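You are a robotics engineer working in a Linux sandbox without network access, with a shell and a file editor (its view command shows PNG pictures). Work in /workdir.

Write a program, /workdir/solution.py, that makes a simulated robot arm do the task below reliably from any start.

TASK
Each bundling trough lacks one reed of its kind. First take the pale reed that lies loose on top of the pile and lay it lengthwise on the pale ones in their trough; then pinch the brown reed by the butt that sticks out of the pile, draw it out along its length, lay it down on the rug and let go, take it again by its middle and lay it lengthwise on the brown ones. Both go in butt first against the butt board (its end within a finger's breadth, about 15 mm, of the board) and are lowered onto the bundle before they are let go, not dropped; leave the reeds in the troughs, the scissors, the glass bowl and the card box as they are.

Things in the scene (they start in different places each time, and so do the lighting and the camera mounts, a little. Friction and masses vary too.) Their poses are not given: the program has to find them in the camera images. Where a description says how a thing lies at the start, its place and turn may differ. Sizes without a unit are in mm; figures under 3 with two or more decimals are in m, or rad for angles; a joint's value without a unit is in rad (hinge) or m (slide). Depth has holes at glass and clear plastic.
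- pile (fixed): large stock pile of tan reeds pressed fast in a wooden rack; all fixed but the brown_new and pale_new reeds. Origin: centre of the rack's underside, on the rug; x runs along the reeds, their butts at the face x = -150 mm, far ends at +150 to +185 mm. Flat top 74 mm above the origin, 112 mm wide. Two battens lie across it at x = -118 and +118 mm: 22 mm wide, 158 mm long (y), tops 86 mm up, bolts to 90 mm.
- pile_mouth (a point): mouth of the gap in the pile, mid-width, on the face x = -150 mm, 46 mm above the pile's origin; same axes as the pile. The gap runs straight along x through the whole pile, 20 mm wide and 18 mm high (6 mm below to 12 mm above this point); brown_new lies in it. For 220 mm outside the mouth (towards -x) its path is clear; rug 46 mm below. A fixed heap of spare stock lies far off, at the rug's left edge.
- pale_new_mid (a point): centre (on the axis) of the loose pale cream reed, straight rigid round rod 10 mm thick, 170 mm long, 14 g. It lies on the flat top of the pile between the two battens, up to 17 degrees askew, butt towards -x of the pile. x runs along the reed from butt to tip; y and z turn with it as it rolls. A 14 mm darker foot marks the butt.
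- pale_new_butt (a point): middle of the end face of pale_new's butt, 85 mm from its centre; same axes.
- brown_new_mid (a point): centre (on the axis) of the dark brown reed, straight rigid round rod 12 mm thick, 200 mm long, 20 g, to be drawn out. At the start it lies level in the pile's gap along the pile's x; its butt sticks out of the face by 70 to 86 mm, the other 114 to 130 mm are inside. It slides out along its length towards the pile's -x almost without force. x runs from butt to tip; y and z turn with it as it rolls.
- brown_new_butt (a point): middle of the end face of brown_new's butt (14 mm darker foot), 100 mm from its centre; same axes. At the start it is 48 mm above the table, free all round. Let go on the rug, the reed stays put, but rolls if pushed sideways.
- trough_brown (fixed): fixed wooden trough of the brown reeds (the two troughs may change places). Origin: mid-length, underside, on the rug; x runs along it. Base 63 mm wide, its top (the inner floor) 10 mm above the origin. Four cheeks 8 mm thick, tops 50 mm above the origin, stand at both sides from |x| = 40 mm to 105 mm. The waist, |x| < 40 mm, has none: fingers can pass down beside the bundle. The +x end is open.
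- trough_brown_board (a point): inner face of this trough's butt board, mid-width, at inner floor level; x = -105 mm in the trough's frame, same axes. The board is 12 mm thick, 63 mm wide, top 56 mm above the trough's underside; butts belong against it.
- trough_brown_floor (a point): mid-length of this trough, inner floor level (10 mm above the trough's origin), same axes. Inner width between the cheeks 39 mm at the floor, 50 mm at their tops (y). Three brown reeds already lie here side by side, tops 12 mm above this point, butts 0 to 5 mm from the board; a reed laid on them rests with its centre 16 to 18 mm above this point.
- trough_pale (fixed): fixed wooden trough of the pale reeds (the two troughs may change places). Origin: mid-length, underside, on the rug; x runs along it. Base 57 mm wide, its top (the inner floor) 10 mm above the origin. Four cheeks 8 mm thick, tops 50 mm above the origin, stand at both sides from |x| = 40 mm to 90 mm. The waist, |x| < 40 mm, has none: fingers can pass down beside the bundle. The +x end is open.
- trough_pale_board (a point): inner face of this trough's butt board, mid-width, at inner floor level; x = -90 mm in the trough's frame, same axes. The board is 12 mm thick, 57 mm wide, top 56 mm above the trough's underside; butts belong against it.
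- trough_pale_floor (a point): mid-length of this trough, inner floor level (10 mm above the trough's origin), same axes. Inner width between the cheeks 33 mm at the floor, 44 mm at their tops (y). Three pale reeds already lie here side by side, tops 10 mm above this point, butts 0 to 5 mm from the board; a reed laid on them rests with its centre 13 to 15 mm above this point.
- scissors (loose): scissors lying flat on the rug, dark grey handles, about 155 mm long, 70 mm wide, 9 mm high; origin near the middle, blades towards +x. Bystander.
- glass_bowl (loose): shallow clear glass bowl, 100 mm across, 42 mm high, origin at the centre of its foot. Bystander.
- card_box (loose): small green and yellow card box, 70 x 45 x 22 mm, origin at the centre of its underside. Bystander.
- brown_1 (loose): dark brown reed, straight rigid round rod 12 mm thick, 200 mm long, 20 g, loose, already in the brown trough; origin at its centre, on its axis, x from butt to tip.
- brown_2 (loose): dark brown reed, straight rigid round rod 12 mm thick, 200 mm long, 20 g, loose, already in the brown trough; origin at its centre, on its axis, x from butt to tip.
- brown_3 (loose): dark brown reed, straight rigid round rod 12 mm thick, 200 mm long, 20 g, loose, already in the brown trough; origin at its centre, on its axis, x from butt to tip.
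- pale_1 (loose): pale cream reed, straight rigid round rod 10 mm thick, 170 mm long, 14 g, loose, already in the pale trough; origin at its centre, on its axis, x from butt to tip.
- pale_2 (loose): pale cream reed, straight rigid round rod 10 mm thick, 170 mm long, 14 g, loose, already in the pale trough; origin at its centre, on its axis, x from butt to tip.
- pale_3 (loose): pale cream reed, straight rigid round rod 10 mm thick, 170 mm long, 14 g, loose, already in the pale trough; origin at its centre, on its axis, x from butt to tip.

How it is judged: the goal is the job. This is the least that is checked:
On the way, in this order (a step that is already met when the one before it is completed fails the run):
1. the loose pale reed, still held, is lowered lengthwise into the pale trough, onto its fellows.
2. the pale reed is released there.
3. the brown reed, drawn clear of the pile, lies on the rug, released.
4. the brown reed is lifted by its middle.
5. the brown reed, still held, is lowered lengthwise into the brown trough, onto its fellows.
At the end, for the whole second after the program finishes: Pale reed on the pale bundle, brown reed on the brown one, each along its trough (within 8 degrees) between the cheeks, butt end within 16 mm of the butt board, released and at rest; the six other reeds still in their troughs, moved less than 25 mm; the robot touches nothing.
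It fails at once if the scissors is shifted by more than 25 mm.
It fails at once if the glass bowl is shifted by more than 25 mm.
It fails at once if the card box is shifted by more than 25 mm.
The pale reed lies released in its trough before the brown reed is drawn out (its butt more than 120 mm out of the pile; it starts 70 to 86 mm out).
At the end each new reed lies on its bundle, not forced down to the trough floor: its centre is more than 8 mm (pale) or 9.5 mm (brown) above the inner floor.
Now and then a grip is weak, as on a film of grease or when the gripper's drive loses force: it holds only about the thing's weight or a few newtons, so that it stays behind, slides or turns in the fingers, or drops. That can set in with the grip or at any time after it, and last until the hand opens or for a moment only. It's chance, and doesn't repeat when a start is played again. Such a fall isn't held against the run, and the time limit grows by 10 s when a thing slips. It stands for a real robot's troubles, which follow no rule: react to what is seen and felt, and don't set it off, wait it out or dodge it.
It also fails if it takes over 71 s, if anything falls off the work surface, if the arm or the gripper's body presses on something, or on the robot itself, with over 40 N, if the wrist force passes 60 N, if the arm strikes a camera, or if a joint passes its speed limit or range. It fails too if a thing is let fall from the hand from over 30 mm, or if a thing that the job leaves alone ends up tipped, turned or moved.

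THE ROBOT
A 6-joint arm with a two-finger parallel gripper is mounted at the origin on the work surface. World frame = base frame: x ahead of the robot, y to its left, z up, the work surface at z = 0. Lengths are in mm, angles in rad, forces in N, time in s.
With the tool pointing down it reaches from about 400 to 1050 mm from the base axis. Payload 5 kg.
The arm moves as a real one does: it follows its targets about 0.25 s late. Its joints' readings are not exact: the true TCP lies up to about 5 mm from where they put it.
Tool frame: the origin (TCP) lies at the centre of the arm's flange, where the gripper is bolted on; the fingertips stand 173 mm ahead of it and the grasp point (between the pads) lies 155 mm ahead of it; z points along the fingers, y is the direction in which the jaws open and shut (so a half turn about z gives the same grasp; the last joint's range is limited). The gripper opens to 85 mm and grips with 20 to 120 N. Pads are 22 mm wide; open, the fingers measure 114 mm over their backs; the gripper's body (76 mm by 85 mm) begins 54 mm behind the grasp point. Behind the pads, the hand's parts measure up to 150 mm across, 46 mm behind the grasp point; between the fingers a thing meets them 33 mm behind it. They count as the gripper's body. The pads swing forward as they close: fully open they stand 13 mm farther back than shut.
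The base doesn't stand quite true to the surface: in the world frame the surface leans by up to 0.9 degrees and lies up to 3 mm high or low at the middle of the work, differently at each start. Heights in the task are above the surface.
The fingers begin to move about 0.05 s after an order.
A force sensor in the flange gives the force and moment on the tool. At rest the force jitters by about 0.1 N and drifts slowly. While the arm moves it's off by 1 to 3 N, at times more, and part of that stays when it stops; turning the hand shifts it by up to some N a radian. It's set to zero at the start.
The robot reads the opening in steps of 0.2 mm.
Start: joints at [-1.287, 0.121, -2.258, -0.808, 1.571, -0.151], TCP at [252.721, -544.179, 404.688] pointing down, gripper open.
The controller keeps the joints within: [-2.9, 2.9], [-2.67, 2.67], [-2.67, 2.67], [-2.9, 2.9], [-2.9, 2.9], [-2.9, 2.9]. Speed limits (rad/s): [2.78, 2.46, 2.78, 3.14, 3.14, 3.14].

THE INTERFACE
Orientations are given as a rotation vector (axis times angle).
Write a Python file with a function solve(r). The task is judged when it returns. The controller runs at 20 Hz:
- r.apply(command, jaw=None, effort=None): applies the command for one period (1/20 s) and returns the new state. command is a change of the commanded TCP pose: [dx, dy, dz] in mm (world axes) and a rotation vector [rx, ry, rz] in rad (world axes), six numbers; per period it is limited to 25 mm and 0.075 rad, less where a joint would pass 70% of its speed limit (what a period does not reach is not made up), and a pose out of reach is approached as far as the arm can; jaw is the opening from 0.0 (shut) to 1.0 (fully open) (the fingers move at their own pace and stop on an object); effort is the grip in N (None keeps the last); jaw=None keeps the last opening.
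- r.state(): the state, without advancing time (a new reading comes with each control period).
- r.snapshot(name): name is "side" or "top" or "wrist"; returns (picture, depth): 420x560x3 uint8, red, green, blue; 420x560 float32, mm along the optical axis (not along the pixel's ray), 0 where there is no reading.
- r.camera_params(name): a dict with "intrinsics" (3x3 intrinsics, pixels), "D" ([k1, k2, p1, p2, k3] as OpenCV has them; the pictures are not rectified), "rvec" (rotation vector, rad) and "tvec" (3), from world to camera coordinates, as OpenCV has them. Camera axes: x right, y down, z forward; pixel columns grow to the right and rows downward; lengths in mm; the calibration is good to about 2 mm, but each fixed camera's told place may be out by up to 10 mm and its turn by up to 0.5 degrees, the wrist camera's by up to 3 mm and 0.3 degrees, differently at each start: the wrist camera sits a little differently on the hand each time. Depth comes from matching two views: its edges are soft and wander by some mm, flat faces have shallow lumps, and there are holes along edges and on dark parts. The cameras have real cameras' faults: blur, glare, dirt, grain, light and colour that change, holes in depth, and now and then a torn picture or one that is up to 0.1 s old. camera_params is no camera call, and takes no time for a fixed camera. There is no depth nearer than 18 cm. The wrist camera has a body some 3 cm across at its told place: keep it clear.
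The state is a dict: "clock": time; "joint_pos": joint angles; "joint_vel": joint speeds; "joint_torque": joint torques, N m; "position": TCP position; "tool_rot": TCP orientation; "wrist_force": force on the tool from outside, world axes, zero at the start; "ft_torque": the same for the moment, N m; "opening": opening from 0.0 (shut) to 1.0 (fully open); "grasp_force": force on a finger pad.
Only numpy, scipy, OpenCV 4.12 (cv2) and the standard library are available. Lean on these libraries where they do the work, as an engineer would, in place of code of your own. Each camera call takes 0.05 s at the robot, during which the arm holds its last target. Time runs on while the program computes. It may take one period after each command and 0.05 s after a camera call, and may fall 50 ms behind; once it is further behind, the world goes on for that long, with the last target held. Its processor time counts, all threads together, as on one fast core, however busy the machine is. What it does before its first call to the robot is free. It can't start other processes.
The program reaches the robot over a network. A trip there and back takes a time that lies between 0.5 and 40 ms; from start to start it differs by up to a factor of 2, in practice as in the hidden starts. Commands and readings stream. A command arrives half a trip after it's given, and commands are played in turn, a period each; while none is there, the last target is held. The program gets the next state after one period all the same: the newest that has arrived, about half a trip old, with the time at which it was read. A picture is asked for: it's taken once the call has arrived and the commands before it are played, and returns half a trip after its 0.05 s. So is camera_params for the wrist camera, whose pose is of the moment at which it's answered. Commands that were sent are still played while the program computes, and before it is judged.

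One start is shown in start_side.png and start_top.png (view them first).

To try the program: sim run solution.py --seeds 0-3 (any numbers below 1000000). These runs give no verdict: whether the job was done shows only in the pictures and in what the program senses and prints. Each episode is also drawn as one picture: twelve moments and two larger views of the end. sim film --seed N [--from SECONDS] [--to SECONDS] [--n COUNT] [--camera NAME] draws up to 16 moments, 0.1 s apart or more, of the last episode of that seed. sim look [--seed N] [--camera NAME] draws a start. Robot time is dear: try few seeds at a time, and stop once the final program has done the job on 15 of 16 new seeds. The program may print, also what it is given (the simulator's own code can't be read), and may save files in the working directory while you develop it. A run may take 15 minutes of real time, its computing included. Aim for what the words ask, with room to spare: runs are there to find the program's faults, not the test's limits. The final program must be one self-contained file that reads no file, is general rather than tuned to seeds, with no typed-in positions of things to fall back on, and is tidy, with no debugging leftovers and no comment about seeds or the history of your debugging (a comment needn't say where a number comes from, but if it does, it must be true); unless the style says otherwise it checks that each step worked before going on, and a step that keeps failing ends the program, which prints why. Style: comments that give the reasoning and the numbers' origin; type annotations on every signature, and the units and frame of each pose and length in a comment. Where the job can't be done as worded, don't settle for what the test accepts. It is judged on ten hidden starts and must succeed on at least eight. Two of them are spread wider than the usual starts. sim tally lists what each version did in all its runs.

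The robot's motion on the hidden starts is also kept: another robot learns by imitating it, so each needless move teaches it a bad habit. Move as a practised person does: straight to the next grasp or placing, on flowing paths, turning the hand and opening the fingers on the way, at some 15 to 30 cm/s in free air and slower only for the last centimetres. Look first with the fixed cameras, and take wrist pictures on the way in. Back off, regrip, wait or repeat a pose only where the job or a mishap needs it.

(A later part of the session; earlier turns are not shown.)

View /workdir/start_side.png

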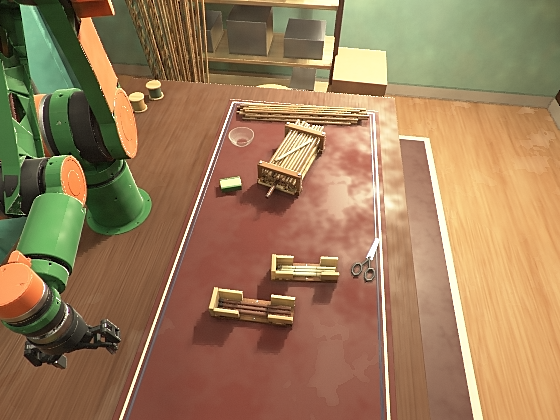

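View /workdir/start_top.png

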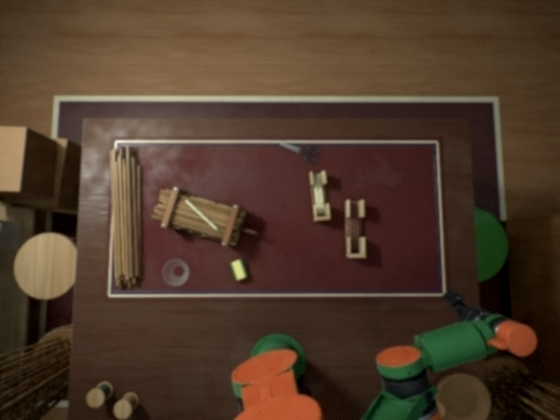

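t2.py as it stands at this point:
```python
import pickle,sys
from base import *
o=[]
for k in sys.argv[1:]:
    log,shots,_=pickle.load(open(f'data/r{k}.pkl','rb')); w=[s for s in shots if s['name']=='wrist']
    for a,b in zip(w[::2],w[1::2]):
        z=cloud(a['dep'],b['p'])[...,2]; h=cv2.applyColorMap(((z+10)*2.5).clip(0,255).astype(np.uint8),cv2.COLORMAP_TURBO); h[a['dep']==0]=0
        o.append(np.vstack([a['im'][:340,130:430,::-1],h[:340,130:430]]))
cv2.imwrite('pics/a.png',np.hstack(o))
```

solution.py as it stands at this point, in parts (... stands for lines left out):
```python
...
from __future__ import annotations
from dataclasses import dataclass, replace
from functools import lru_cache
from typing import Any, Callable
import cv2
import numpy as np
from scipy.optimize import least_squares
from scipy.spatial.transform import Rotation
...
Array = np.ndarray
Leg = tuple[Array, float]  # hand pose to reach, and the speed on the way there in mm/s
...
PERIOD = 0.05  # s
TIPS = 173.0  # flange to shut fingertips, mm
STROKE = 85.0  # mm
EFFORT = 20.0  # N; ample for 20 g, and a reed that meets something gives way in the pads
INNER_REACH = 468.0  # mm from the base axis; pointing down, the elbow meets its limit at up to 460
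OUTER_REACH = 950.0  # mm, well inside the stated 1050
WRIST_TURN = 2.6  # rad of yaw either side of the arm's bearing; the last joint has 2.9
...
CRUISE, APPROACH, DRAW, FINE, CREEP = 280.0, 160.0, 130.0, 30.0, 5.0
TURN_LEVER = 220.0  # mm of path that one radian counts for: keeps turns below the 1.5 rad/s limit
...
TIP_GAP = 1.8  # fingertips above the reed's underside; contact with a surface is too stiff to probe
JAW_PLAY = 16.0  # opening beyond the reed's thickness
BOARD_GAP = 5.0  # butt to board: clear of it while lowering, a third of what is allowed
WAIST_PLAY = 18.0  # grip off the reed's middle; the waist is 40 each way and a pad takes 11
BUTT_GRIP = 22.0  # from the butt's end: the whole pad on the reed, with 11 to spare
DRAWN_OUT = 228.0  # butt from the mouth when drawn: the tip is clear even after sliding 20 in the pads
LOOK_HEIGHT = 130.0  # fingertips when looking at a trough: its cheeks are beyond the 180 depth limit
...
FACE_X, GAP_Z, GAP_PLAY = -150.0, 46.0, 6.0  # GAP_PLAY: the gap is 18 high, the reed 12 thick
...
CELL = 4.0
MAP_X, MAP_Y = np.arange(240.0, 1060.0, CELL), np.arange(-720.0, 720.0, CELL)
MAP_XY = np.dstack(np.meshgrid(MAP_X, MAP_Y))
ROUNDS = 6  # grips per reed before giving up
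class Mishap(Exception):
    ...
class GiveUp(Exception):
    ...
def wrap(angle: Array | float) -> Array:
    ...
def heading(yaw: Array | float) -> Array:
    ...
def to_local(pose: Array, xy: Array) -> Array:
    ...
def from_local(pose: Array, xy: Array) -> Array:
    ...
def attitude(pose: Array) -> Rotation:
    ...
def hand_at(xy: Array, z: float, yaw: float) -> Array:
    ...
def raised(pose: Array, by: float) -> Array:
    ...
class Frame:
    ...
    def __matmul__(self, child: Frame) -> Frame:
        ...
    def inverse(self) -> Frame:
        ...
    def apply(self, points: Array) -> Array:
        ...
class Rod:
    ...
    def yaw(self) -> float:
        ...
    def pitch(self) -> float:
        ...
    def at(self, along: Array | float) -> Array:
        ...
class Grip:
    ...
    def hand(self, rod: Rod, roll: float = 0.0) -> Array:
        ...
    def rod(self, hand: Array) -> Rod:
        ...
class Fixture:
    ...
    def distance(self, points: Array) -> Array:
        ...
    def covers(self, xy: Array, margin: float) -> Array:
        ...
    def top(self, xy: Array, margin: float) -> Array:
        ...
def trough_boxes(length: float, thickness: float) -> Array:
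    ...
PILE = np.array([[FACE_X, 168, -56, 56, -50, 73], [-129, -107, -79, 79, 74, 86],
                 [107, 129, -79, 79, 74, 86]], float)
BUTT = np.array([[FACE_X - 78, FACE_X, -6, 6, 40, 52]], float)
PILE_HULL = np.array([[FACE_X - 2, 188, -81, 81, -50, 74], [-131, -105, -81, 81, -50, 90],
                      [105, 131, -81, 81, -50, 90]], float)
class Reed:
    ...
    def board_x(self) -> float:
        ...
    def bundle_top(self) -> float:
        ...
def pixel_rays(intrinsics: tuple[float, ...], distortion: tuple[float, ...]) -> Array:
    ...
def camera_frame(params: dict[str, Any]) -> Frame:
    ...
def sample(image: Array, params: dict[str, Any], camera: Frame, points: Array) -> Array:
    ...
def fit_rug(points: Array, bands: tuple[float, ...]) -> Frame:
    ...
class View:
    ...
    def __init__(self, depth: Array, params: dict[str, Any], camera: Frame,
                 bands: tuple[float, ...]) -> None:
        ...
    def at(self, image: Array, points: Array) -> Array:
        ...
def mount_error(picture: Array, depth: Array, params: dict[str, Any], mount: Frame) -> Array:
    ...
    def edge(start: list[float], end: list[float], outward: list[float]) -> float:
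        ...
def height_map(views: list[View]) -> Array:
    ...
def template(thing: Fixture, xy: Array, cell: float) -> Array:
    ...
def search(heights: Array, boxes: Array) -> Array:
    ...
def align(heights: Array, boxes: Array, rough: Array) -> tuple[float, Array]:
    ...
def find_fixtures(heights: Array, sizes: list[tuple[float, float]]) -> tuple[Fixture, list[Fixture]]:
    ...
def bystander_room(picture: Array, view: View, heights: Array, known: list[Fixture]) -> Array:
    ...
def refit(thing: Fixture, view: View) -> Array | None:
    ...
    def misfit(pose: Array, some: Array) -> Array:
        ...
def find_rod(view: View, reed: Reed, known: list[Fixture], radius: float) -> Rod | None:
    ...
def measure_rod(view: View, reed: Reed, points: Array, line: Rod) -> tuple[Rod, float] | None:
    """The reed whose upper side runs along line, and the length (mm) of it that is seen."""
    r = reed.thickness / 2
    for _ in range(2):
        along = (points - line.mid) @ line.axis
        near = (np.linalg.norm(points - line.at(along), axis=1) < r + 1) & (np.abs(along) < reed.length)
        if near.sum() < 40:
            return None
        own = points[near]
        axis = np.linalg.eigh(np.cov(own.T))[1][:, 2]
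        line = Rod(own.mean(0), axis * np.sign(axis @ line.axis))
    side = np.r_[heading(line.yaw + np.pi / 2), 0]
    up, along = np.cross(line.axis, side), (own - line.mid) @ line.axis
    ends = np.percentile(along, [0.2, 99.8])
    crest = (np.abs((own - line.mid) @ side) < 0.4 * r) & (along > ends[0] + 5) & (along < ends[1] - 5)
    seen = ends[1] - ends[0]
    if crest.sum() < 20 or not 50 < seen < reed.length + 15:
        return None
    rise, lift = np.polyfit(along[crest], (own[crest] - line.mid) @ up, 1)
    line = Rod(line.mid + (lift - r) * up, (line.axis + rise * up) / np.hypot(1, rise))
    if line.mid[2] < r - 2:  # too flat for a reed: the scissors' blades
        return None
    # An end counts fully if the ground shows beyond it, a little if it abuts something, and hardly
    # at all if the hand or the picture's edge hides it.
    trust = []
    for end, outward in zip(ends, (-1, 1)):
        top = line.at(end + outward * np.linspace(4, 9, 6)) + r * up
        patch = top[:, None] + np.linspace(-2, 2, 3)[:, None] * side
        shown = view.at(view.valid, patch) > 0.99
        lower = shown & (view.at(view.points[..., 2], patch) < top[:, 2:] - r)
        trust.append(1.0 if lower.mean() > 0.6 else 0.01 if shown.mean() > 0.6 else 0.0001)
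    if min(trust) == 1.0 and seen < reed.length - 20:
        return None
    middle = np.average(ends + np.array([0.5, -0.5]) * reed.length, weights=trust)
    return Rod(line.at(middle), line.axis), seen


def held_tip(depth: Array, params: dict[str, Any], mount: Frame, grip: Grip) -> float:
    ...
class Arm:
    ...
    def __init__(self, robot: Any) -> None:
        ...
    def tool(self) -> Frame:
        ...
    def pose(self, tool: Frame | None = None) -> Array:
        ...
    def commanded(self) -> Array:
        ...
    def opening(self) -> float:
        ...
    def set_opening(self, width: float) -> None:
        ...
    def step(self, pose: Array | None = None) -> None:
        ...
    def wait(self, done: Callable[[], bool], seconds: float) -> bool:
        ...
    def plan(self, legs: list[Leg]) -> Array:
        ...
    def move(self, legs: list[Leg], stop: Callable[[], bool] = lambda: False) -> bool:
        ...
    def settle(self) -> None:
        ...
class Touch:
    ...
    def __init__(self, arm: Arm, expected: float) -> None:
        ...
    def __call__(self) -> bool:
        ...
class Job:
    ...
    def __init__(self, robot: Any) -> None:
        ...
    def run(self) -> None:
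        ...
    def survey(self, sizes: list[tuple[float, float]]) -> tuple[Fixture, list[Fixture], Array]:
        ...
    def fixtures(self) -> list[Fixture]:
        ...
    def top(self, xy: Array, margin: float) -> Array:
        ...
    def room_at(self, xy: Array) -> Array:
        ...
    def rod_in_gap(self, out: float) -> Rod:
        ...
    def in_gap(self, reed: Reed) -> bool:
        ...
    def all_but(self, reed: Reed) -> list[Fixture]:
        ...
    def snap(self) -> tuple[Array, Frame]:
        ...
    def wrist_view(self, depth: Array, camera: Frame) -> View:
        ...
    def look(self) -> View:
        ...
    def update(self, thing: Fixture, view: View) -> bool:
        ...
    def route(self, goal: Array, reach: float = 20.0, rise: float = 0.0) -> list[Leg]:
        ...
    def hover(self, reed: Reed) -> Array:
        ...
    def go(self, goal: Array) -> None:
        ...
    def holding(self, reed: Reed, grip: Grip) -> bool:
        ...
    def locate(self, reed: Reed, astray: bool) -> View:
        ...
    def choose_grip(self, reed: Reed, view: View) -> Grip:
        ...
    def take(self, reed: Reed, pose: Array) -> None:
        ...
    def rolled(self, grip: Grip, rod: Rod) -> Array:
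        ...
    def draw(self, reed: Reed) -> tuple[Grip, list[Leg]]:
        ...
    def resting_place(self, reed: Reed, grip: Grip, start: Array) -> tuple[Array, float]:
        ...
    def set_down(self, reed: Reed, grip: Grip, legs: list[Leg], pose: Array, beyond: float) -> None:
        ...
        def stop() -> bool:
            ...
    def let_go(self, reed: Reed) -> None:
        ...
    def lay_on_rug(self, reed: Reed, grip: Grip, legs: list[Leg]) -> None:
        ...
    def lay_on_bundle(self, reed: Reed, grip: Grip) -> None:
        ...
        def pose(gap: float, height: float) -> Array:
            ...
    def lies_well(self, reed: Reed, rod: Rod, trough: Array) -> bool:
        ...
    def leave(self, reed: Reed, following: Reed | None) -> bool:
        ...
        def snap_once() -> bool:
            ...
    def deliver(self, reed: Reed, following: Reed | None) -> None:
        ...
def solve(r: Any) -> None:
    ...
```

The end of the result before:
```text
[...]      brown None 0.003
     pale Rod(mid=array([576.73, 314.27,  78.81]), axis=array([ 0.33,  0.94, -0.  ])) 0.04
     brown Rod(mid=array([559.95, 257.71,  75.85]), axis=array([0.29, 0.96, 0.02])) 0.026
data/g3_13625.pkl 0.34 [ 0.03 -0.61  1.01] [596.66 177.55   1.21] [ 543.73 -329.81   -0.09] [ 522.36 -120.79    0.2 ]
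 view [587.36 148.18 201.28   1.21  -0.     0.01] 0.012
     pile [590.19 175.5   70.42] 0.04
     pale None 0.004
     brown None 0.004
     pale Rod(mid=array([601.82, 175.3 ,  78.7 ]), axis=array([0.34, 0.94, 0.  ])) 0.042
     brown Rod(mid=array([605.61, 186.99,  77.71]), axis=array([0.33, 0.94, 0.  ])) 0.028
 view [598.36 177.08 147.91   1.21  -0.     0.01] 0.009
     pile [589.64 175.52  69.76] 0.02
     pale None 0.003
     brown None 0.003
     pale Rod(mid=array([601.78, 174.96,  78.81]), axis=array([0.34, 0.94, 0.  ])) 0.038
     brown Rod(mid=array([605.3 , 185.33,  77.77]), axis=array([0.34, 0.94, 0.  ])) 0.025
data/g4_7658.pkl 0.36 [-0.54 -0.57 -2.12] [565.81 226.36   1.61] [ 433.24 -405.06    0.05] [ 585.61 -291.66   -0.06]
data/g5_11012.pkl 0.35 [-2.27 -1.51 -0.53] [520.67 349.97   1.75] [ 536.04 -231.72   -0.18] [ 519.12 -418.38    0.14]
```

```bash
cd /workdir; python3 - <<'E'
s=open('solution.py').read()
s=s.replace("""    line = Rod(line.mid + (lift - r) * up,""","""    lift += 0.4  # the depth's smoothing flattens the crest: reeds of known height read this much low
    line = Rod(line.mid + (lift - r) * up,""")
open('solution.py','w').write(s)
E
cat > rec.py <<'E'

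import pickle as _pk
DBG=[]
class Rec:
    def __init__(s,r): s.r=r; s.log=[]; s.shots=[]; s.job=None
    def apply(s,c,jaw=None,effort=None):
        st=s.r.apply(c,jaw=jaw,effort=effort); a=s.job.arm
        s.log.append((np.array(c),jaw,st,a.rug.rot,a.rug.pos,a.target.pos+np.array(c[:3]))); return st
    def state(s): return s.r.state()
    def snapshot(s,n):
        a=s.r.state(); o=s.r.snapshot(n); s.shots.append(dict(name=n,im=o[0],dep=o[1],before=a,after=s.r.state(),k=len(s.log))); return o
    def camera_params(s,n):
        p=s.r.camera_params(n); s.shots.append(dict(name=n,p=p,after=s.r.state())); return p
np.set_printoptions(precision=1,suppress=True,linewidth=200)
_R=[None]
def _t(): return '%5.1f'%_R[0].r.state()['clock']
def _wrap(cls,name,show):
    f=getattr(cls,name)
    def g(s,*a,**k):
        _R[0].job=s; o=f(s,*a,**k); print(_t(),name,show(s,a,o)); return o
    setattr(cls,name,g)
D=np.array([1,1,1,57.3,57.3,57.3])
_wrap(Job,'__init__',lambda s,a,o:(s.mount.pos-[71,-5.15,30.8]))
_wrap(Job,'locate',lambda s,a,o:f'{a[0].name} {a[0].rod.mid} yaw {a[0].rod.yaw*57.3:.1f} pitch {a[0].rod.pitch*57.3:.1f}')
_wrap(Job,'take',lambda s,a,o:f'{a[1]*D} err {(s.arm.pose()-a[1])*D} open {s.arm.opening:.1f} F {s.arm.state["wrist_force"]}')
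_wrap(Job,'set_down',lambda s,a,o:f'{a[1]} {a[3]*D} err {(s.arm.pose()-a[3])*D} maxFz {max(l[2]["wrist_force"][2] for l in _R[0].log[-15:]):.1f}')
_wrap(Job,'lies_well',lambda s,a,o:f'{o} ends {(to_local(a[2],a[1].at(np.array([-.5,.5])*a[0].length)[:,:2])-[a[0].board_x,0]).ravel()} above floor {a[1].mid[2]-10:.1f}')
_solve=solve
def solve(r):
    R=_R[0]=Rec(r); key=int(abs(r.camera_params('top')['tvec'][0])*1000)
    try: _solve(R)
    finally:
        _pk.dump((R.log,R.shots,DBG),open('/workdir/data/s%d.pkl'%key,'wb')); print('saved',key)
E
cat solution.py rec.py > dev.py; sim run dev.py --seeds 2-3
```

```text
seed 2: ran (30.43 s, 0.21 s of it while the program computed)
  peaks (forces smoothed over 0.04 s; joint_speed as a share of its limit): {'wrist_N': 10.4, 'joint_speed': 0.28}
  printed:
      0.5 __init__ [ 2.4 -1.1 -0.4]
      4.7 locate pale [576.  314.3  79.1] yaw 69.9 pitch -0.1
      6.8 take [576.  314.2  75.9  69.9  -0.1   0. ] err [ 0.1  0.1  0.4  0.   0.  -0. ] open 8.7 F [-2.5  2.2  1.9]
     11.8 set_down Grip(along=-0.5, depth=3.2) [ 598.5 -169.8   21.8   -7.6    0.     0. ] err [ 0.5 -0.4 -1.6 -0.   0.1 -0. ] maxFz 10.5
     14.2 lies_well True ends [  4.6  -5.6 174.6  -5.7] above floor 12.9
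     14.6 locate brown [562.9 190.4  46. ] yaw 81.2 pitch -0.0
     16.6 take [550.5 113.4  41.8  82.2   0.    0. ] err [ 0.1  0.1  0.4  0.   0.  -0. ] open 10.7 F [-2.7  2.5  0.5]
     19.4 set_down Grip(along=-78.0, depth=4.2) [530.4 -33.8   1.8  82.2   0.    0. ] err [ 0.3  0.  -0.3  0.   0.  -0. ] maxFz 9.6
     20.9 locate brown [541.4  44.5   6. ] yaw 81.8 pitch -0.1
     22.9 take [541.4  44.5   1.8  81.8  -0.1   0. ] err [ 0.1  0.1  0.4  0.   0.  -0. ] open 10.7 F [-3.4  1.5  3.2]
     27.7 set_down Grip(along=-2.5, depth=4.2) [ 533.5 -356.    23.8    2.8    0.     0. ] err [ 0.4 -0.6 -0.1 -0.   0.1 -0.1] maxFz 11.6
     29.1 lies_well True ends [  4.4  -6.1 204.4  -6.1] above floor 16.0
    Both reeds lie on their bundles.
    saved 31328
seed 3: ran (32.47 s, 0.37 s of it while the program computed)
  peaks (forces smoothed over 0.04 s; joint_speed as a share of its limit): {'wrist_N': 13.17, 'joint_speed': 0.25}
  printed:
      0.6 __init__ [ 0.  -0.6  1. ]
      4.3 locate pale [601.3 174.7  79.1] yaw 70.2 pitch 0.0
      6.4 take [601.3 174.7  75.9  70.2   0.    0. ] err [ 0.1  0.1  0.4 -0.   0.  -0. ] open 8.7 F [-3.6 -1.6  3.9]
     11.2 set_down Grip(along=-2.0, depth=3.2) [ 540.5 -324.3   21.8   -4.9    0.     0. ] err [ 0.5 -0.4 -0.  -0.   0.1 -0.1] maxFz 9.3
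     13.5 lies_well True ends [  4.   -5.4 174.   -5.2] above floor 13.6
     13.9 locate brown [541.4  48.1  46.1] yaw 70.0 pitch 0.0
     16.0 take [514.9 -25.3  41.8  69.8   0.    0. ] err [ 0.1  0.1  0.4 -0.   0.  -0. ] open 10.7 F [-2.3 -1.5 -0.2]
     20.4 set_down Grip(along=-78.0, depth=4.2) [ 523.6 -232.8    1.8   14.8    0.     0. ] err [ 0.3 -0.1 -0.5 -0.   0.1 -0. ] maxFz 3.5
     22.9 locate brown [ 595.8 -212.     6. ] yaw 14.5 pitch 0.1
     25.5 take [ 595.8 -212.     1.8   14.5    0.1    0. ] err [ 0.4 -0.1  0.7  0.   0.1 -0. ] open 10.9 F [-3.7  2.5  6.7]
     29.7 set_down Grip(along=-6.5, depth=4.2) [ 512.9 -118.6   23.8   10.1    0.     0. ] err [ 0.5 -0.2 -1.9 -0.   0.1 -0.1] maxFz 14.4
     31.2 lies_well True ends [  3.2   6.3 203.2   6. ] above floor 14.6
    Both reeds lie on their bundles.
    saved 13625
seed 2 drawn, picture: /workdir/pics/film_12_2.png
seed 3 drawn, picture: /workdir/pics/film_12_3.png
2 run
```

View /workdir/pics/film_12_3.png

```bash
cd /workdir; cat > lg.py <<'E'
import pickle,sys,numpy as np
from solution import *
np.set_printoptions(precision=1,suppress=True,linewidth=200)
log,shots,_=pickle.load(open(f'data/s{sys.argv[1]}.pkl','rb')); a=Arm.__new__(Arm); st=int(sys.argv[4]) if len(sys.argv)>4 else 1
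for i,(u,j,s,R,p,tg) in enumerate(log):
    if float(sys.argv[2])<=s['clock']<=float(sys.argv[3]) and i%st==0:
        a.state=s; a.rug=Frame(R,p); print('%.2f'%s['clock'],a.pose()*[1,1,1,57.3,57.3,57.3],'lead',tg-s['position'],'F',s['wrist_force'],'o %.1f g %.1f'%(s['opening']*85,s['grasp_force']))
E
python3 lg.py 13625 15.2 20.5 2; echo;  python3 lg.py 13625 24.2 25.9; echo; python3 lg.py 13625 28.2 29.8; cat > vw.py <<'E'
import pickle,sys,numpy as np,cv2
log,shots,_=pickle.load(open(f'data/s{sys.argv[1]}.pkl','rb')); o=[]
for s in shots[5:]:
    if s['name']=='wrist' and 'im' in s:
        h=cv2.applyColorMap(((s['dep']-170)*1.3).clip(0,255).astype(np.uint8),cv2.COLORMAP_TURBO); h[s['dep']==0]=0
        im=s['im'][...,::-1].copy(); cv2.putText(im,'%.1f'%s['after']['clock'],(130,20),0,.6,(0,255,0),2)
        o.append(np.vstack([im[:330,120:440],h[:330,120:440]]))
while len(o)%5: o.append(0*o[0])
cv2.imwrite('pics/a.png',np.vstack([np.hstack(o[i:i+5]) for i in range(0,len(o),5)]))
E
python3 vw.py 13625
```

View /workdir/pics/a.png

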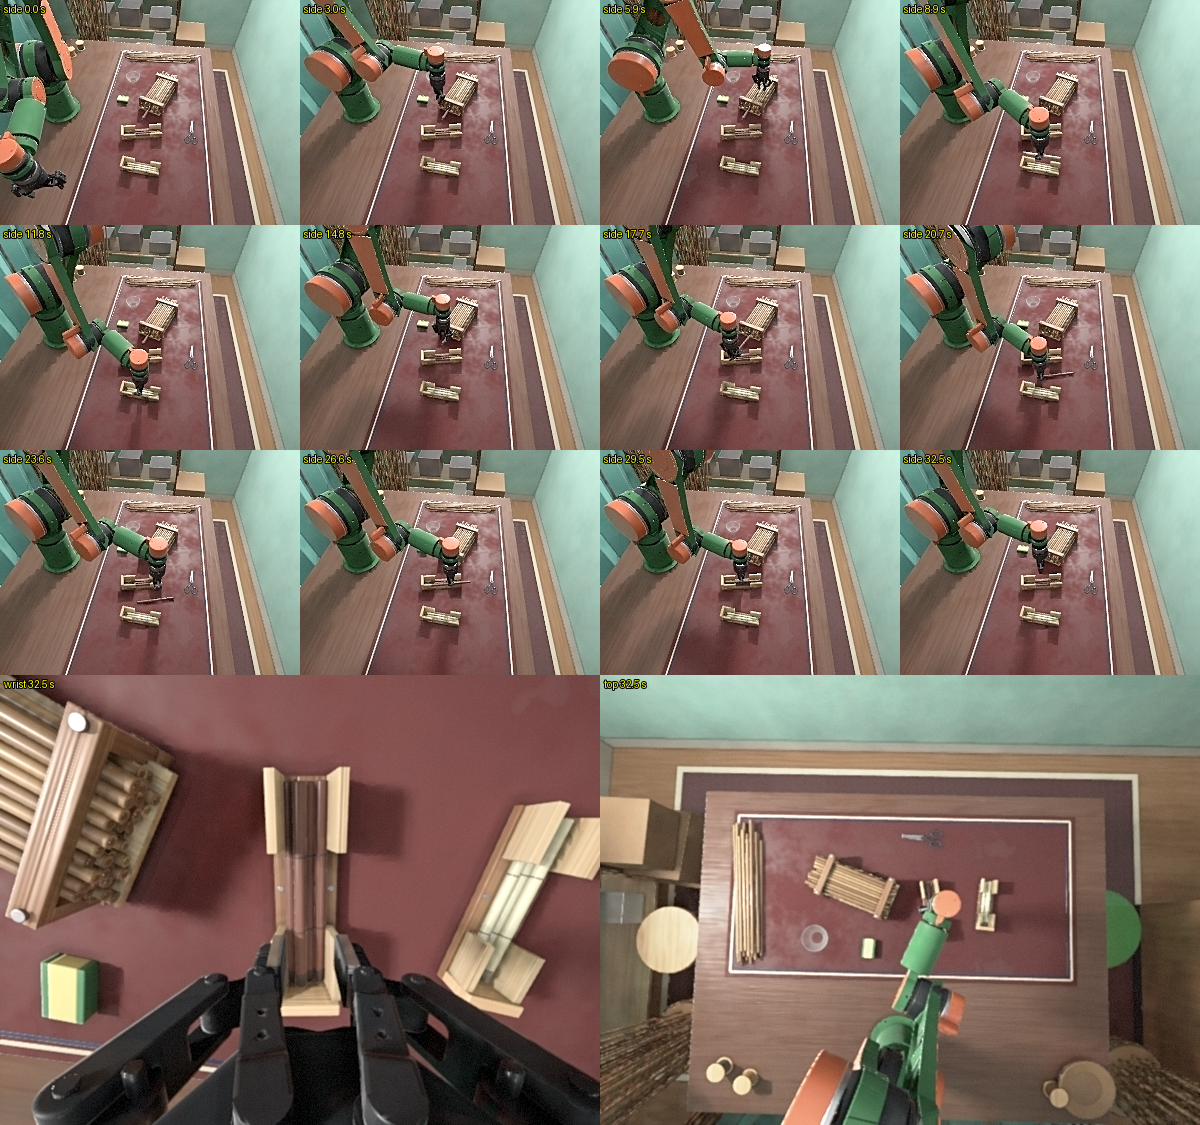

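```text
15.26 [515.3 -24.9  44.7  69.8   0.   -0.1] lead [-0.1 -0.3 -2.9] F [-3.1 -1.2 -0.2] o 28.0 g 0.0
15.36 [515.7 -25.2  44.4  69.8   0.1  -0.2] lead [-0.3 -0.1 -2.6] F [-3.  -1.4 -0.3] o 28.0 g 0.0
15.46 [515.4 -25.2  43.6  69.8   0.   -0.1] lead [-0.2 -0.1 -1.8] F [-2.7 -1.8 -0.9] o 28.0 g 0.0
15.56 [515.1 -25.2  42.8  69.8   0.   -0.1] lead [-0. -0. -1.] F [-2.4 -1.8 -0.8] o 28.0 g 0.0
15.66 [515.  -25.2  42.4  69.8   0.   -0. ] lead [ 0.  -0.  -0.6] F [-2.4 -1.6 -0.2] o 28.0 g 0.0
15.76 [515.  -25.2  42.3  69.8   0.   -0. ] lead [-0.   0.  -0.5] F [-2.  -1.5 -0.4] o 28.0 g 0.0
15.86 [515.  -25.2  42.3  69.8   0.   -0. ] lead [-0.   0.  -0.5] F [-2.3 -1.4 -0.6] o 24.5 g 0.0
15.96 [515.  -25.2  42.2  69.8   0.   -0. ] lead [-0.   0.  -0.4] F [-2.3 -1.5 -0.2] o 10.7 g 22.7
16.06 [515.  -25.2  42.1  69.8   0.   -0. ] lead [-0.1 -0.2  0. ] F [-2.1 -1.8 -0.1] o 10.7 g 21.6
16.16 [514.9 -25.3  42.1  69.8   0.   -0. ] lead [-0.6 -1.4  2.1] F [-2.2 -1.3 -0.3] o 10.7 g 21.6
16.26 [514.6 -26.2  42.1  69.8  -0.2   0. ] lead [-2.  -5.   5.9] F [-2.6 -0.8  0.9] o 10.7 g 21.7
16.36 [513.9 -29.1  43.1  69.8  -0.8   0.1] lead [ -4.7 -10.9   8.5] F [-2.8 -1.6 -0.9] o 10.7 g 21.7
16.46 [512.1 -34.9  46.5  69.8  -1.6  -0. ] lead [ -7.4 -17.7   7.3] F [-2.9 -1.3 -0.9] o 10.7 g 21.7
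16.56 [509.3 -43.3  51.   69.8  -2.5  -0.2] lead [ -9.2 -23.3   4.2] F [-2.4 -1.2 -1.3] o 10.7 g 21.6
16.66 [505.8 -53.8  54.6  69.8  -3.2  -0.3] lead [-10.5 -26.8   1.8] F [-2.7 -1.3 -1. ] o 10.7 g 21.6
16.76 [501.1 -65.3  55.8  69.8  -3.7  -0.2] lead [-11.1 -28.7   1.7] F [-2.7 -1.1 -1. ] o 10.7 g 21.6
16.86 [496.  -77.1  56.   69.7  -4.    0. ] lead [-11.3 -29.6   2.5] F [-3.1 -0.5 -1. ] o 10.7 g 21.6
16.96 [491.2 -89.   56.4  69.7  -4.1   0.1] lead [-11.3 -30.1   3.1] F [-2.4 -0.  -0. ] o 10.7 g 21.6
17.06 [ 486.7 -101.1   57.4   69.7   -4.2    0.1] lead [-11.4 -30.4   3. ] F [-2.2 -0.5 -0.2] o 10.7 g 21.6
17.16 [ 482.5 -113.2   58.8   69.7   -4.2    0. ] lead [-11.6 -30.6   2.9] F [-2.2 -0.8 -1.8] o 10.7 g 21.6
17.26 [ 478.2 -125.3   60.2   69.7   -4.2    0. ] lead [-11.3 -30.4   4.5] F [-2.4 -1.6 -2.1] o 10.7 g 21.6
17.36 [ 473.9 -136.7   61.3   69.7   -4.     0.1] lead [ -9.1 -28.8   7.3] F [-3.  -2.  -0.8] o 10.7 g 21.6
17.46 [ 470.4 -145.9   63.1   69.4   -3.2    0.1] lead [ -4.  -25.3   8.3] F [-2.7 -1.9 -1.8] o 10.7 g 21.6
17.56 [ 468.8 -153.4   66.1   68.4   -2.2    0.1] lead [  2.1 -20.9   6. ] F [-3.  -1.4 -0.7] o 10.7 g 21.6
17.66 [ 469.3 -159.5   69.8   66.4   -1.2   -0. ] lead [  7.3 -17.9   2.3] F [-2.8 -2.  -1.2] o 10.7 g 21.6
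17.76 [ 472.6 -165.4   72.5   63.4   -0.6   -0.2] lead [  9.5 -16.2  -0.4] F [-2.  -1.2 -0.8] o 10.7 g 21.6
17.86 [ 476.5 -171.    73.3   59.9   -0.3   -0.2] lead [ 10.4 -15.3  -1.2] F [-3.6 -0.2 -1.4] o 10.7 g 21.6
17.96 [ 480.6 -176.5   73.5   56.1   -0.1   -0.2] lead [ 10.9 -15.   -1.4] F [-3.5 -1.1 -0.4] o 10.7 g 21.6
18.06 [ 484.8 -182.1   73.7   52.    -0.    -0.2] lead [ 11.2 -15.   -1.6] F [-2.9 -0.6 -1.5] o 10.7 g 21.6
18.16 [ 489.1 -187.6   73.8   48.     0.    -0.2] lead [ 11.3 -14.9  -1.7] F [-2.3 -1.8 -0.5] o 10.7 g 21.6
18.26 [ 493.4 -193.3   73.8   43.8    0.1   -0.1] lead [ 11.4 -14.9  -1.7] F [-2.  -0.2 -1.2] o 10.7 g 21.6
18.36 [ 497.8 -198.9   73.8   39.7    0.1   -0.1] lead [ 11.4 -14.9  -1.7] F [-2.6  0.3 -0.6] o 10.7 g 21.6
18.46 [ 502.1 -204.5   73.8   35.5    0.1   -0.1] lead [ 11.4 -14.9  -1.7] F [-2.6  0.4 -1.3] o 10.7 g 21.6
18.56 [ 506.5 -210.2   73.8   31.3    0.1   -0.1] lead [ 11.3 -14.8  -2. ] F [-2.3  0.1 -1.1] o 10.7 g 21.6
18.66 [ 510.9 -215.9   73.8   27.2    0.1   -0.1] lead [ 10.6 -13.7  -5. ] F [-3.2  0.9 -0.7] o 10.7 g 21.6
18.76 [ 515.3 -221.5   73.7   23.2    0.1   -0.2] lead [  8.3 -10.8 -13.6] F [-2.8  0.1 -1.3] o 10.7 g 21.6
18.86 [ 519.6 -226.6   72.1   19.9    0.2   -0.3] lead [  5.1  -6.7 -25.9] F [-2.7  0.6 -0.6] o 10.7 g 21.6
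18.96 [ 522.8 -230.3   66.8   17.5    0.3   -0.4] lead [  2.4  -3.2 -35.9] F [-1.9  0.1  0.3] o 10.7 g 21.6
19.06 [ 524.5 -232.4   56.4   16.1    0.3   -0.4] lead [  0.7  -1.2 -38.2] F [-1.8 -0.6  0.2] o 10.7 g 21.6
19.16 [ 524.5 -232.8   42.    15.4    0.2   -0.2] lead [  0.2  -0.4 -31.6] F [-1.3 -0.5 -1.9] o 10.7 g 21.6
19.26 [ 523.5 -232.4   27.6   15.1    0.     0. ] lead [  0.3  -0.3 -21.1] F [-1.9 -0.6 -0. ] o 10.7 g 21.6
19.36 [ 522.7 -232.    16.6   14.9   -0.1    0.2] lead [  0.5  -0.4 -12.3] F [-2.6 -1.1 -0.9] o 10.7 g 21.6
19.46 [ 522.9 -232.1   10.6   14.8   -0.1    0.1] lead [ 0.4 -0.3 -7.4] F [-2.1 -0.1 -1.3] o 10.7 g 21.6
19.56 [ 523.7 -232.7    8.1   14.8    0.     0. ] lead [ 0.  -0.1 -5.5] F [-1.6 -0.2 -0.8] o 10.7 g 21.6
19.66 [ 524.3 -233.1    6.9   14.8    0.1   -0.1] lead [-0.3  0.2 -4.8] F [-2.1 -0.4 -0.3] o 10.7 g 21.6
19.76 [ 524.5 -233.2    5.7   14.8    0.1   -0.1] lead [-0.4  0.2 -4.1] F [-1.7 -0.3 -0.4] o 10.7 g 21.6
19.86 [ 524.2 -233.1    4.3   14.8    0.1   -0.1] lead [-0.2  0.1 -3.2] F [-1.5  0.2 -0.2] o 10.7 g 21.6
19.96 [ 524.  -233.     3.    14.8    0.1   -0. ] lead [-0.1  0.1 -2.2] F [-2.3  0.4 -0.1] o 10.7 g 21.6
20.06 [ 523.8 -232.9    2.1   14.8    0.1   -0. ] lead [-0.   0.  -1.4] F [-2.5  0.6 -0.4] o 10.7 g 21.6
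20.16 [ 523.7 -232.8    1.5   14.8    0.    -0. ] lead [-0.   0.  -0.9] F [-2.3 -0.2 -0.6] o 10.7 g 21.6
20.26 [ 523.8 -232.9    1.3   14.8    0.1   -0. ] lead [-0.   0.   0.5] F [-3.5 -0.3  3. ] o 10.7 g 22.0
20.36 [ 523.8 -232.9    1.2   14.8    0.1   -0. ] lead [-0.1  0.   0.5] F [-2.8 -0.1 -0.5] o 14.2 g 0.0
20.46 [ 523.8 -232.9    1.2   14.8    0.    -0. ] lead [-0.1  0.   0.7] F [-2.3 -0.1 -0.7] o 27.6 g 0.0

24.23 [ 594.3 -211.3   40.3   14.6   -0.1    0.2] lead [  0.8  -0.  -29.4] F [-2.2  0.   0.1] o 28.0 g 0.0
24.28 [ 594.  -211.2   32.7   14.6   -0.2    0.2] lead [  0.9  -0.1 -24.6] F [-1.6  0.2 -0.5] o 28.0 g 0.0
24.33 [ 593.7 -211.1   25.5   14.6   -0.2    0.3] lead [  1.1  -0.1 -19.4] F [-2.1  0.7 -1.3] o 28.0 g 0.0
24.38 [ 593.3 -210.9   19.2   14.6   -0.3    0.3] lead [  1.4  -0.3 -14.4] F [-2.2  0.5 -0.4] o 28.0 g 0.0
24.43 [ 592.9 -210.8   13.8   14.6   -0.3    0.4] lead [  1.6  -0.4 -10.2] F [-2.6 -0.8 -0.6] o 28.0 g 0.0
24.48 [ 592.9 -210.8    9.9   14.6   -0.3    0.4] lead [ 1.6 -0.4 -7.1] F [-2.2 -0.6 -0.7] o 28.0 g 0.0
24.53 [ 593.2 -211.     7.4   14.5   -0.2    0.3] lead [ 1.4 -0.3 -5.2] F [-2.1 -0.3 -0.7] o 28.0 g 0.0
24.58 [ 593.9 -211.4    6.2   14.5   -0.1    0.2] lead [ 1.1 -0.1 -4.3] F [-2.2  0.  -0.1] o 28.0 g 0.0
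24.63 [ 594.8 -211.9    5.8   14.5   -0.     0.1] lead [ 0.7  0.1 -4. ] F [-2.2 -0.2 -0.7] o 28.0 g 0.0
24.68 [ 595.5 -212.3    5.7   14.5    0.1    0. ] lead [ 0.3  0.3 -3.9] F [-2.1 -0.1 -0.3] o 28.0 g 0.0
24.73 [ 596.1 -212.6    5.6   14.5    0.1   -0. ] lead [-0.   0.5 -3.8] F [-2.4 -0.4 -0.6] o 28.0 g 0.0
24.78 [ 596.4 -212.7    5.4   14.5    0.2   -0.1] lead [-0.2  0.6 -3.6] F [-2.6 -0.3 -0.6] o 28.0 g 0.0
24.83 [ 596.5 -212.8    5.    14.5    0.2   -0.1] lead [-0.2  0.6 -3.2] F [-2.4 -0.1 -0.7] o 28.0 g 0.0
24.88 [ 596.4 -212.7    4.5   14.5    0.2   -0.1] lead [-0.2  0.6 -2.7] F [-2.6 -0.  -0.6] o 28.0 g 0.0
24.93 [ 596.3 -212.6    3.9   14.5    0.2   -0.1] lead [-0.1  0.5 -2.1] F [-2.2  0.  -0.7] o 28.0 g 0.0
24.98 [ 596.1 -212.5    3.4   14.5    0.2   -0.1] lead [-0.   0.4 -1.6] F [-2.3  0.6 -1. ] o 28.0 g 0.0
25.03 [ 596.  -212.3    3.    14.5    0.1   -0. ] lead [ 0.   0.3 -1.2] F [-2.   0.7 -0.4] o 28.0 g 0.0
25.08 [ 596.  -212.2    2.7   14.5    0.1   -0. ] lead [ 0.   0.2 -0.9] F [-2.2  0.6 -0.4] o 28.0 g 0.0
25.13 [ 595.9 -212.2    2.5   14.5    0.1   -0. ] lead [ 0.   0.1 -0.7] F [-2.2  0.6 -0.4] o 28.0 g 0.0
25.18 [ 596.  -212.1    2.4   14.5    0.1   -0. ] lead [ 0.   0.1 -0.6] F [-2.   0.4 -0.1] o 28.0 g 0.0
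25.23 [ 596.  -212.1    2.4   14.5    0.1   -0. ] lead [-0.   0.1 -0.6] F [-2.1  0.7 -0.4] o 28.0 g 0.0
25.28 [ 596.  -212.1    2.4   14.5    0.1   -0. ] lead [-0.   0.  -0.6] F [-2.3  0.5 -0.5] o 28.0 g 0.0
25.33 [ 596.  -212.1    2.3   14.5    0.1   -0. ] lead [-0.   0.  -0.5] F [-2.2  0.3 -0.1] o 28.0 g 0.0
25.38 [ 596.  -212.1    2.3   14.5    0.1   -0. ] lead [-0.   0.  -0.5] F [-2.2  0.5 -0.5] o 24.5 g 0.0
25.43 [ 596.1 -212.1    2.4   14.5    0.1   -0. ] lead [-0.1  0.  -0.6] F [-3.7  3.7  4.1] o 17.3 g 2.3
25.48 [ 596.2 -212.1    2.5   14.5    0.2   -0. ] lead [-0.1  0.1 -0.7] F [-3.7  2.5  6.7] o 10.9 g 25.8
25.53 [ 596.3 -212.1    2.5   14.5    0.2   -0. ] lead [-0.2  0.  -0.5] F [-4.4  1.6  5.6] o 10.9 g 24.8
25.58 [ 596.3 -212.1    2.5   14.5    0.2   -0. ] lead [-0.2  0.   0.2] F [-4.6  1.5  5.6] o 10.9 g 24.8
25.63 [ 596.3 -212.1    2.5   14.5    0.2   -0. ] lead [-0.2  0.   1.9] F [-4.5  1.3  5.6] o 10.9 g 24.8
25.68 [ 596.3 -212.1    2.5   14.5    0.2   -0. ] lead [-0.2 -0.   5.1] F [-4.6  1.4  5.7] o 10.9 g 24.8
25.73 [ 596.3 -212.1    2.5   14.5    0.2   -0. ] lead [-0.2 -0.1  9.9] F [-4.   1.6  3.1] o 10.9 g 23.9
25.78 [ 596.2 -212.1    2.7   14.5    0.1   -0. ] lead [-0.3 -0.1 16. ] F [-2.1  0.4 -0.8] o 10.9 g 21.2
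25.83 [ 596.1 -212.     3.5   14.5    0.1    0.1] lead [-0.4 -0.1 22.5] F [-1.6 -0.3 -1.1] o 10.9 g 21.2
25.88 [ 595.9 -211.9    5.4   14.5    0.     0.1] lead [-0.4 -0.1 28.4] F [-2.2 -0.1 -0.9] o 10.9 g 21.2

28.24 [ 514.7 -116.7   64.3   10.2   -0.3    0.2] lead [ -2.1  -1.4 -30.2] F [-1.8 -0.9 -1.8] o 10.9 g 21.2
28.29 [ 513.8 -116.6   56.7   10.2   -0.3    0.2] lead [ -1.6  -1.5 -25.4] F [-2.1 -0.1 -0.7] o 10.9 g 21.2
28.34 [ 512.8 -116.5   49.6   10.2   -0.4    0.3] lead [ -1.   -1.5 -20.2] F [-2.4  0.5  0.2] o 10.9 g 21.2
28.39 [ 511.8 -116.4   43.2   10.1   -0.4    0.3] lead [ -0.2  -1.5 -15.2] F [-1.9  0.1 -0.5] o 10.9 g 21.2
28.44 [ 510.9 -116.3   37.7   10.1   -0.5    0.3] lead [  0.5  -1.6 -10.9] F [-1.1  0.3 -1.3] o 10.9 g 21.2
28.49 [ 510.3 -116.2   33.4   10.1   -0.5    0.4] lead [ 1.  -1.6 -7.4] F [-2.1  0.3 -0.9] o 10.9 g 21.2
28.54 [ 510.  -116.3   30.3   10.1   -0.5    0.4] lead [ 1.2 -1.5 -4.9] F [-1.7 -0.  -1.5] o 10.9 g 21.2
28.59 [ 510.3 -116.6   28.5   10.1   -0.4    0.3] lead [ 1.2 -1.4 -3.5] F [-1.9  0.3 -1.5] o 10.9 g 21.2
28.64 [ 511.1 -117.1   27.8   10.1   -0.3    0.2] lead [ 0.9 -1.  -3.1] F [-1.7  0.3 -0.9] o 10.9 g 21.2
28.69 [ 512.1 -117.7   27.8   10.1   -0.1    0.1] lead [ 0.4 -0.7 -3.3] F [-2.3  0.5 -0.6] o 10.9 g 21.2
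28.74 [ 513.  -118.2   28.    10.1    0.     0. ] lead [-0.  -0.4 -3.8] F [-2.2 -0.3 -1. ] o 10.9 g 21.2
28.79 [ 513.6 -118.6   28.1   10.1    0.1   -0.1] lead [-0.3 -0.2 -4.1] F [-2.   0.2 -0.5] o 10.9 g 21.2
28.84 [ 513.9 -118.8   27.9   10.1    0.2   -0.1] lead [-0.4 -0.  -4.2] F [-1.9  0.4 -1. ] o 10.9 g 21.2
28.89 [ 514.  -118.9   27.5   10.1    0.2   -0.1] lead [-0.4  0.  -4. ] F [-1.8  0.4 -1. ] o 10.9 g 21.2
28.94 [ 513.9 -118.9   26.8   10.1    0.2   -0.1] lead [-0.4  0.1 -3.6] F [-1.8 -0.2 -1.2] o 10.9 g 21.2
28.99 [ 513.6 -118.8   26.1   10.1    0.1   -0.1] lead [-0.2  0.  -3.1] F [-1.8 -0.2 -0.4] o 10.9 g 21.2
29.04 [ 513.4 -118.8   25.3   10.1    0.1   -0.1] lead [-0.1  0.  -2.6] F [-1.8 -0.1 -0.2] o 10.9 g 21.2
29.09 [ 513.2 -118.7   24.7   10.1    0.1   -0. ] lead [-0.1 -0.  -2.2] F [-2.  -0.2 -0.5] o 10.9 g 21.2
29.14 [ 513.1 -118.7   24.1   10.1    0.1   -0. ] lead [-0. -0. -2.] F [-2.2  0.4 -0.5] o 10.9 g 21.2
29.19 [ 513.1 -118.6   23.7   10.1    0.    -0. ] lead [ 0.  -0.  -1.8] F [-2.2  0.6 -0.9] o 10.9 g 21.2
29.24 [ 513.  -118.6   23.4   10.1    0.    -0. ] lead [ 0.  -0.  -1.7] F [-2.3  0.3 -0.8] o 10.9 g 21.2
29.29 [ 513.1 -118.7   23.1   10.1    0.    -0. ] lead [ 0.   0.  -1.7] F [-2.7  0.1 -0.8] o 10.9 g 21.2
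29.34 [ 513.1 -118.7   22.9   10.1    0.    -0. ] lead [-0.   0.  -1.7] F [-2.3 -0.3 -0.4] o 10.9 g 21.2
29.39 [ 513.1 -118.7   22.7   10.1    0.    -0. ] lead [-0.   0.  -1.6] F [-2.3 -0.  -0.1] o 10.9 g 21.2
29.44 [ 513.1 -118.7   22.4   10.1    0.    -0. ] lead [-0.   0.  -1.5] F [-1.7  0.3 -0.3] o 10.9 g 21.2
29.49 [ 513.1 -118.7   22.2   10.1    0.    -0. ] lead [-0.   0.  -1.3] F [-1.7  0.4 -0.1] o 10.9 g 21.2
29.54 [ 513.2 -118.7   22.    10.1    0.1   -0. ] lead [-0.1  0.  -1.2] F [-4.1 -0.   9.3] o 10.9 g 24.6
29.59 [ 513.3 -118.9   22.    10.1    0.1   -0.1] lead [-0.1  0.1  0.4] F [-3.8  0.2 10.3] o 10.9 g 24.8
29.64 [ 513.4 -118.9   22.    10.1    0.1   -0.1] lead [-0.2  0.1  0.4] F [-5.7  0.3 14.4] o 10.9 g 25.8
29.69 [ 513.5 -118.9   21.9   10.1    0.1   -0.1] lead [-0.2  0.1  0.5] F [-3.1  0.1  7.5] o 14.4 g 3.6
29.74 [ 513.4 -118.9   21.9   10.1    0.1   -0.1] lead [-0.2  0.1  0.5] F [-1.5  0.3  0.4] o 21.6 g 0.2
29.79 [ 513.2 -118.8   21.7   10.1    0.    -0. ] lead [-0.2  0.1  0.9] F [-1.9  0.5 -0.2] o 27.6 g 0.0
```

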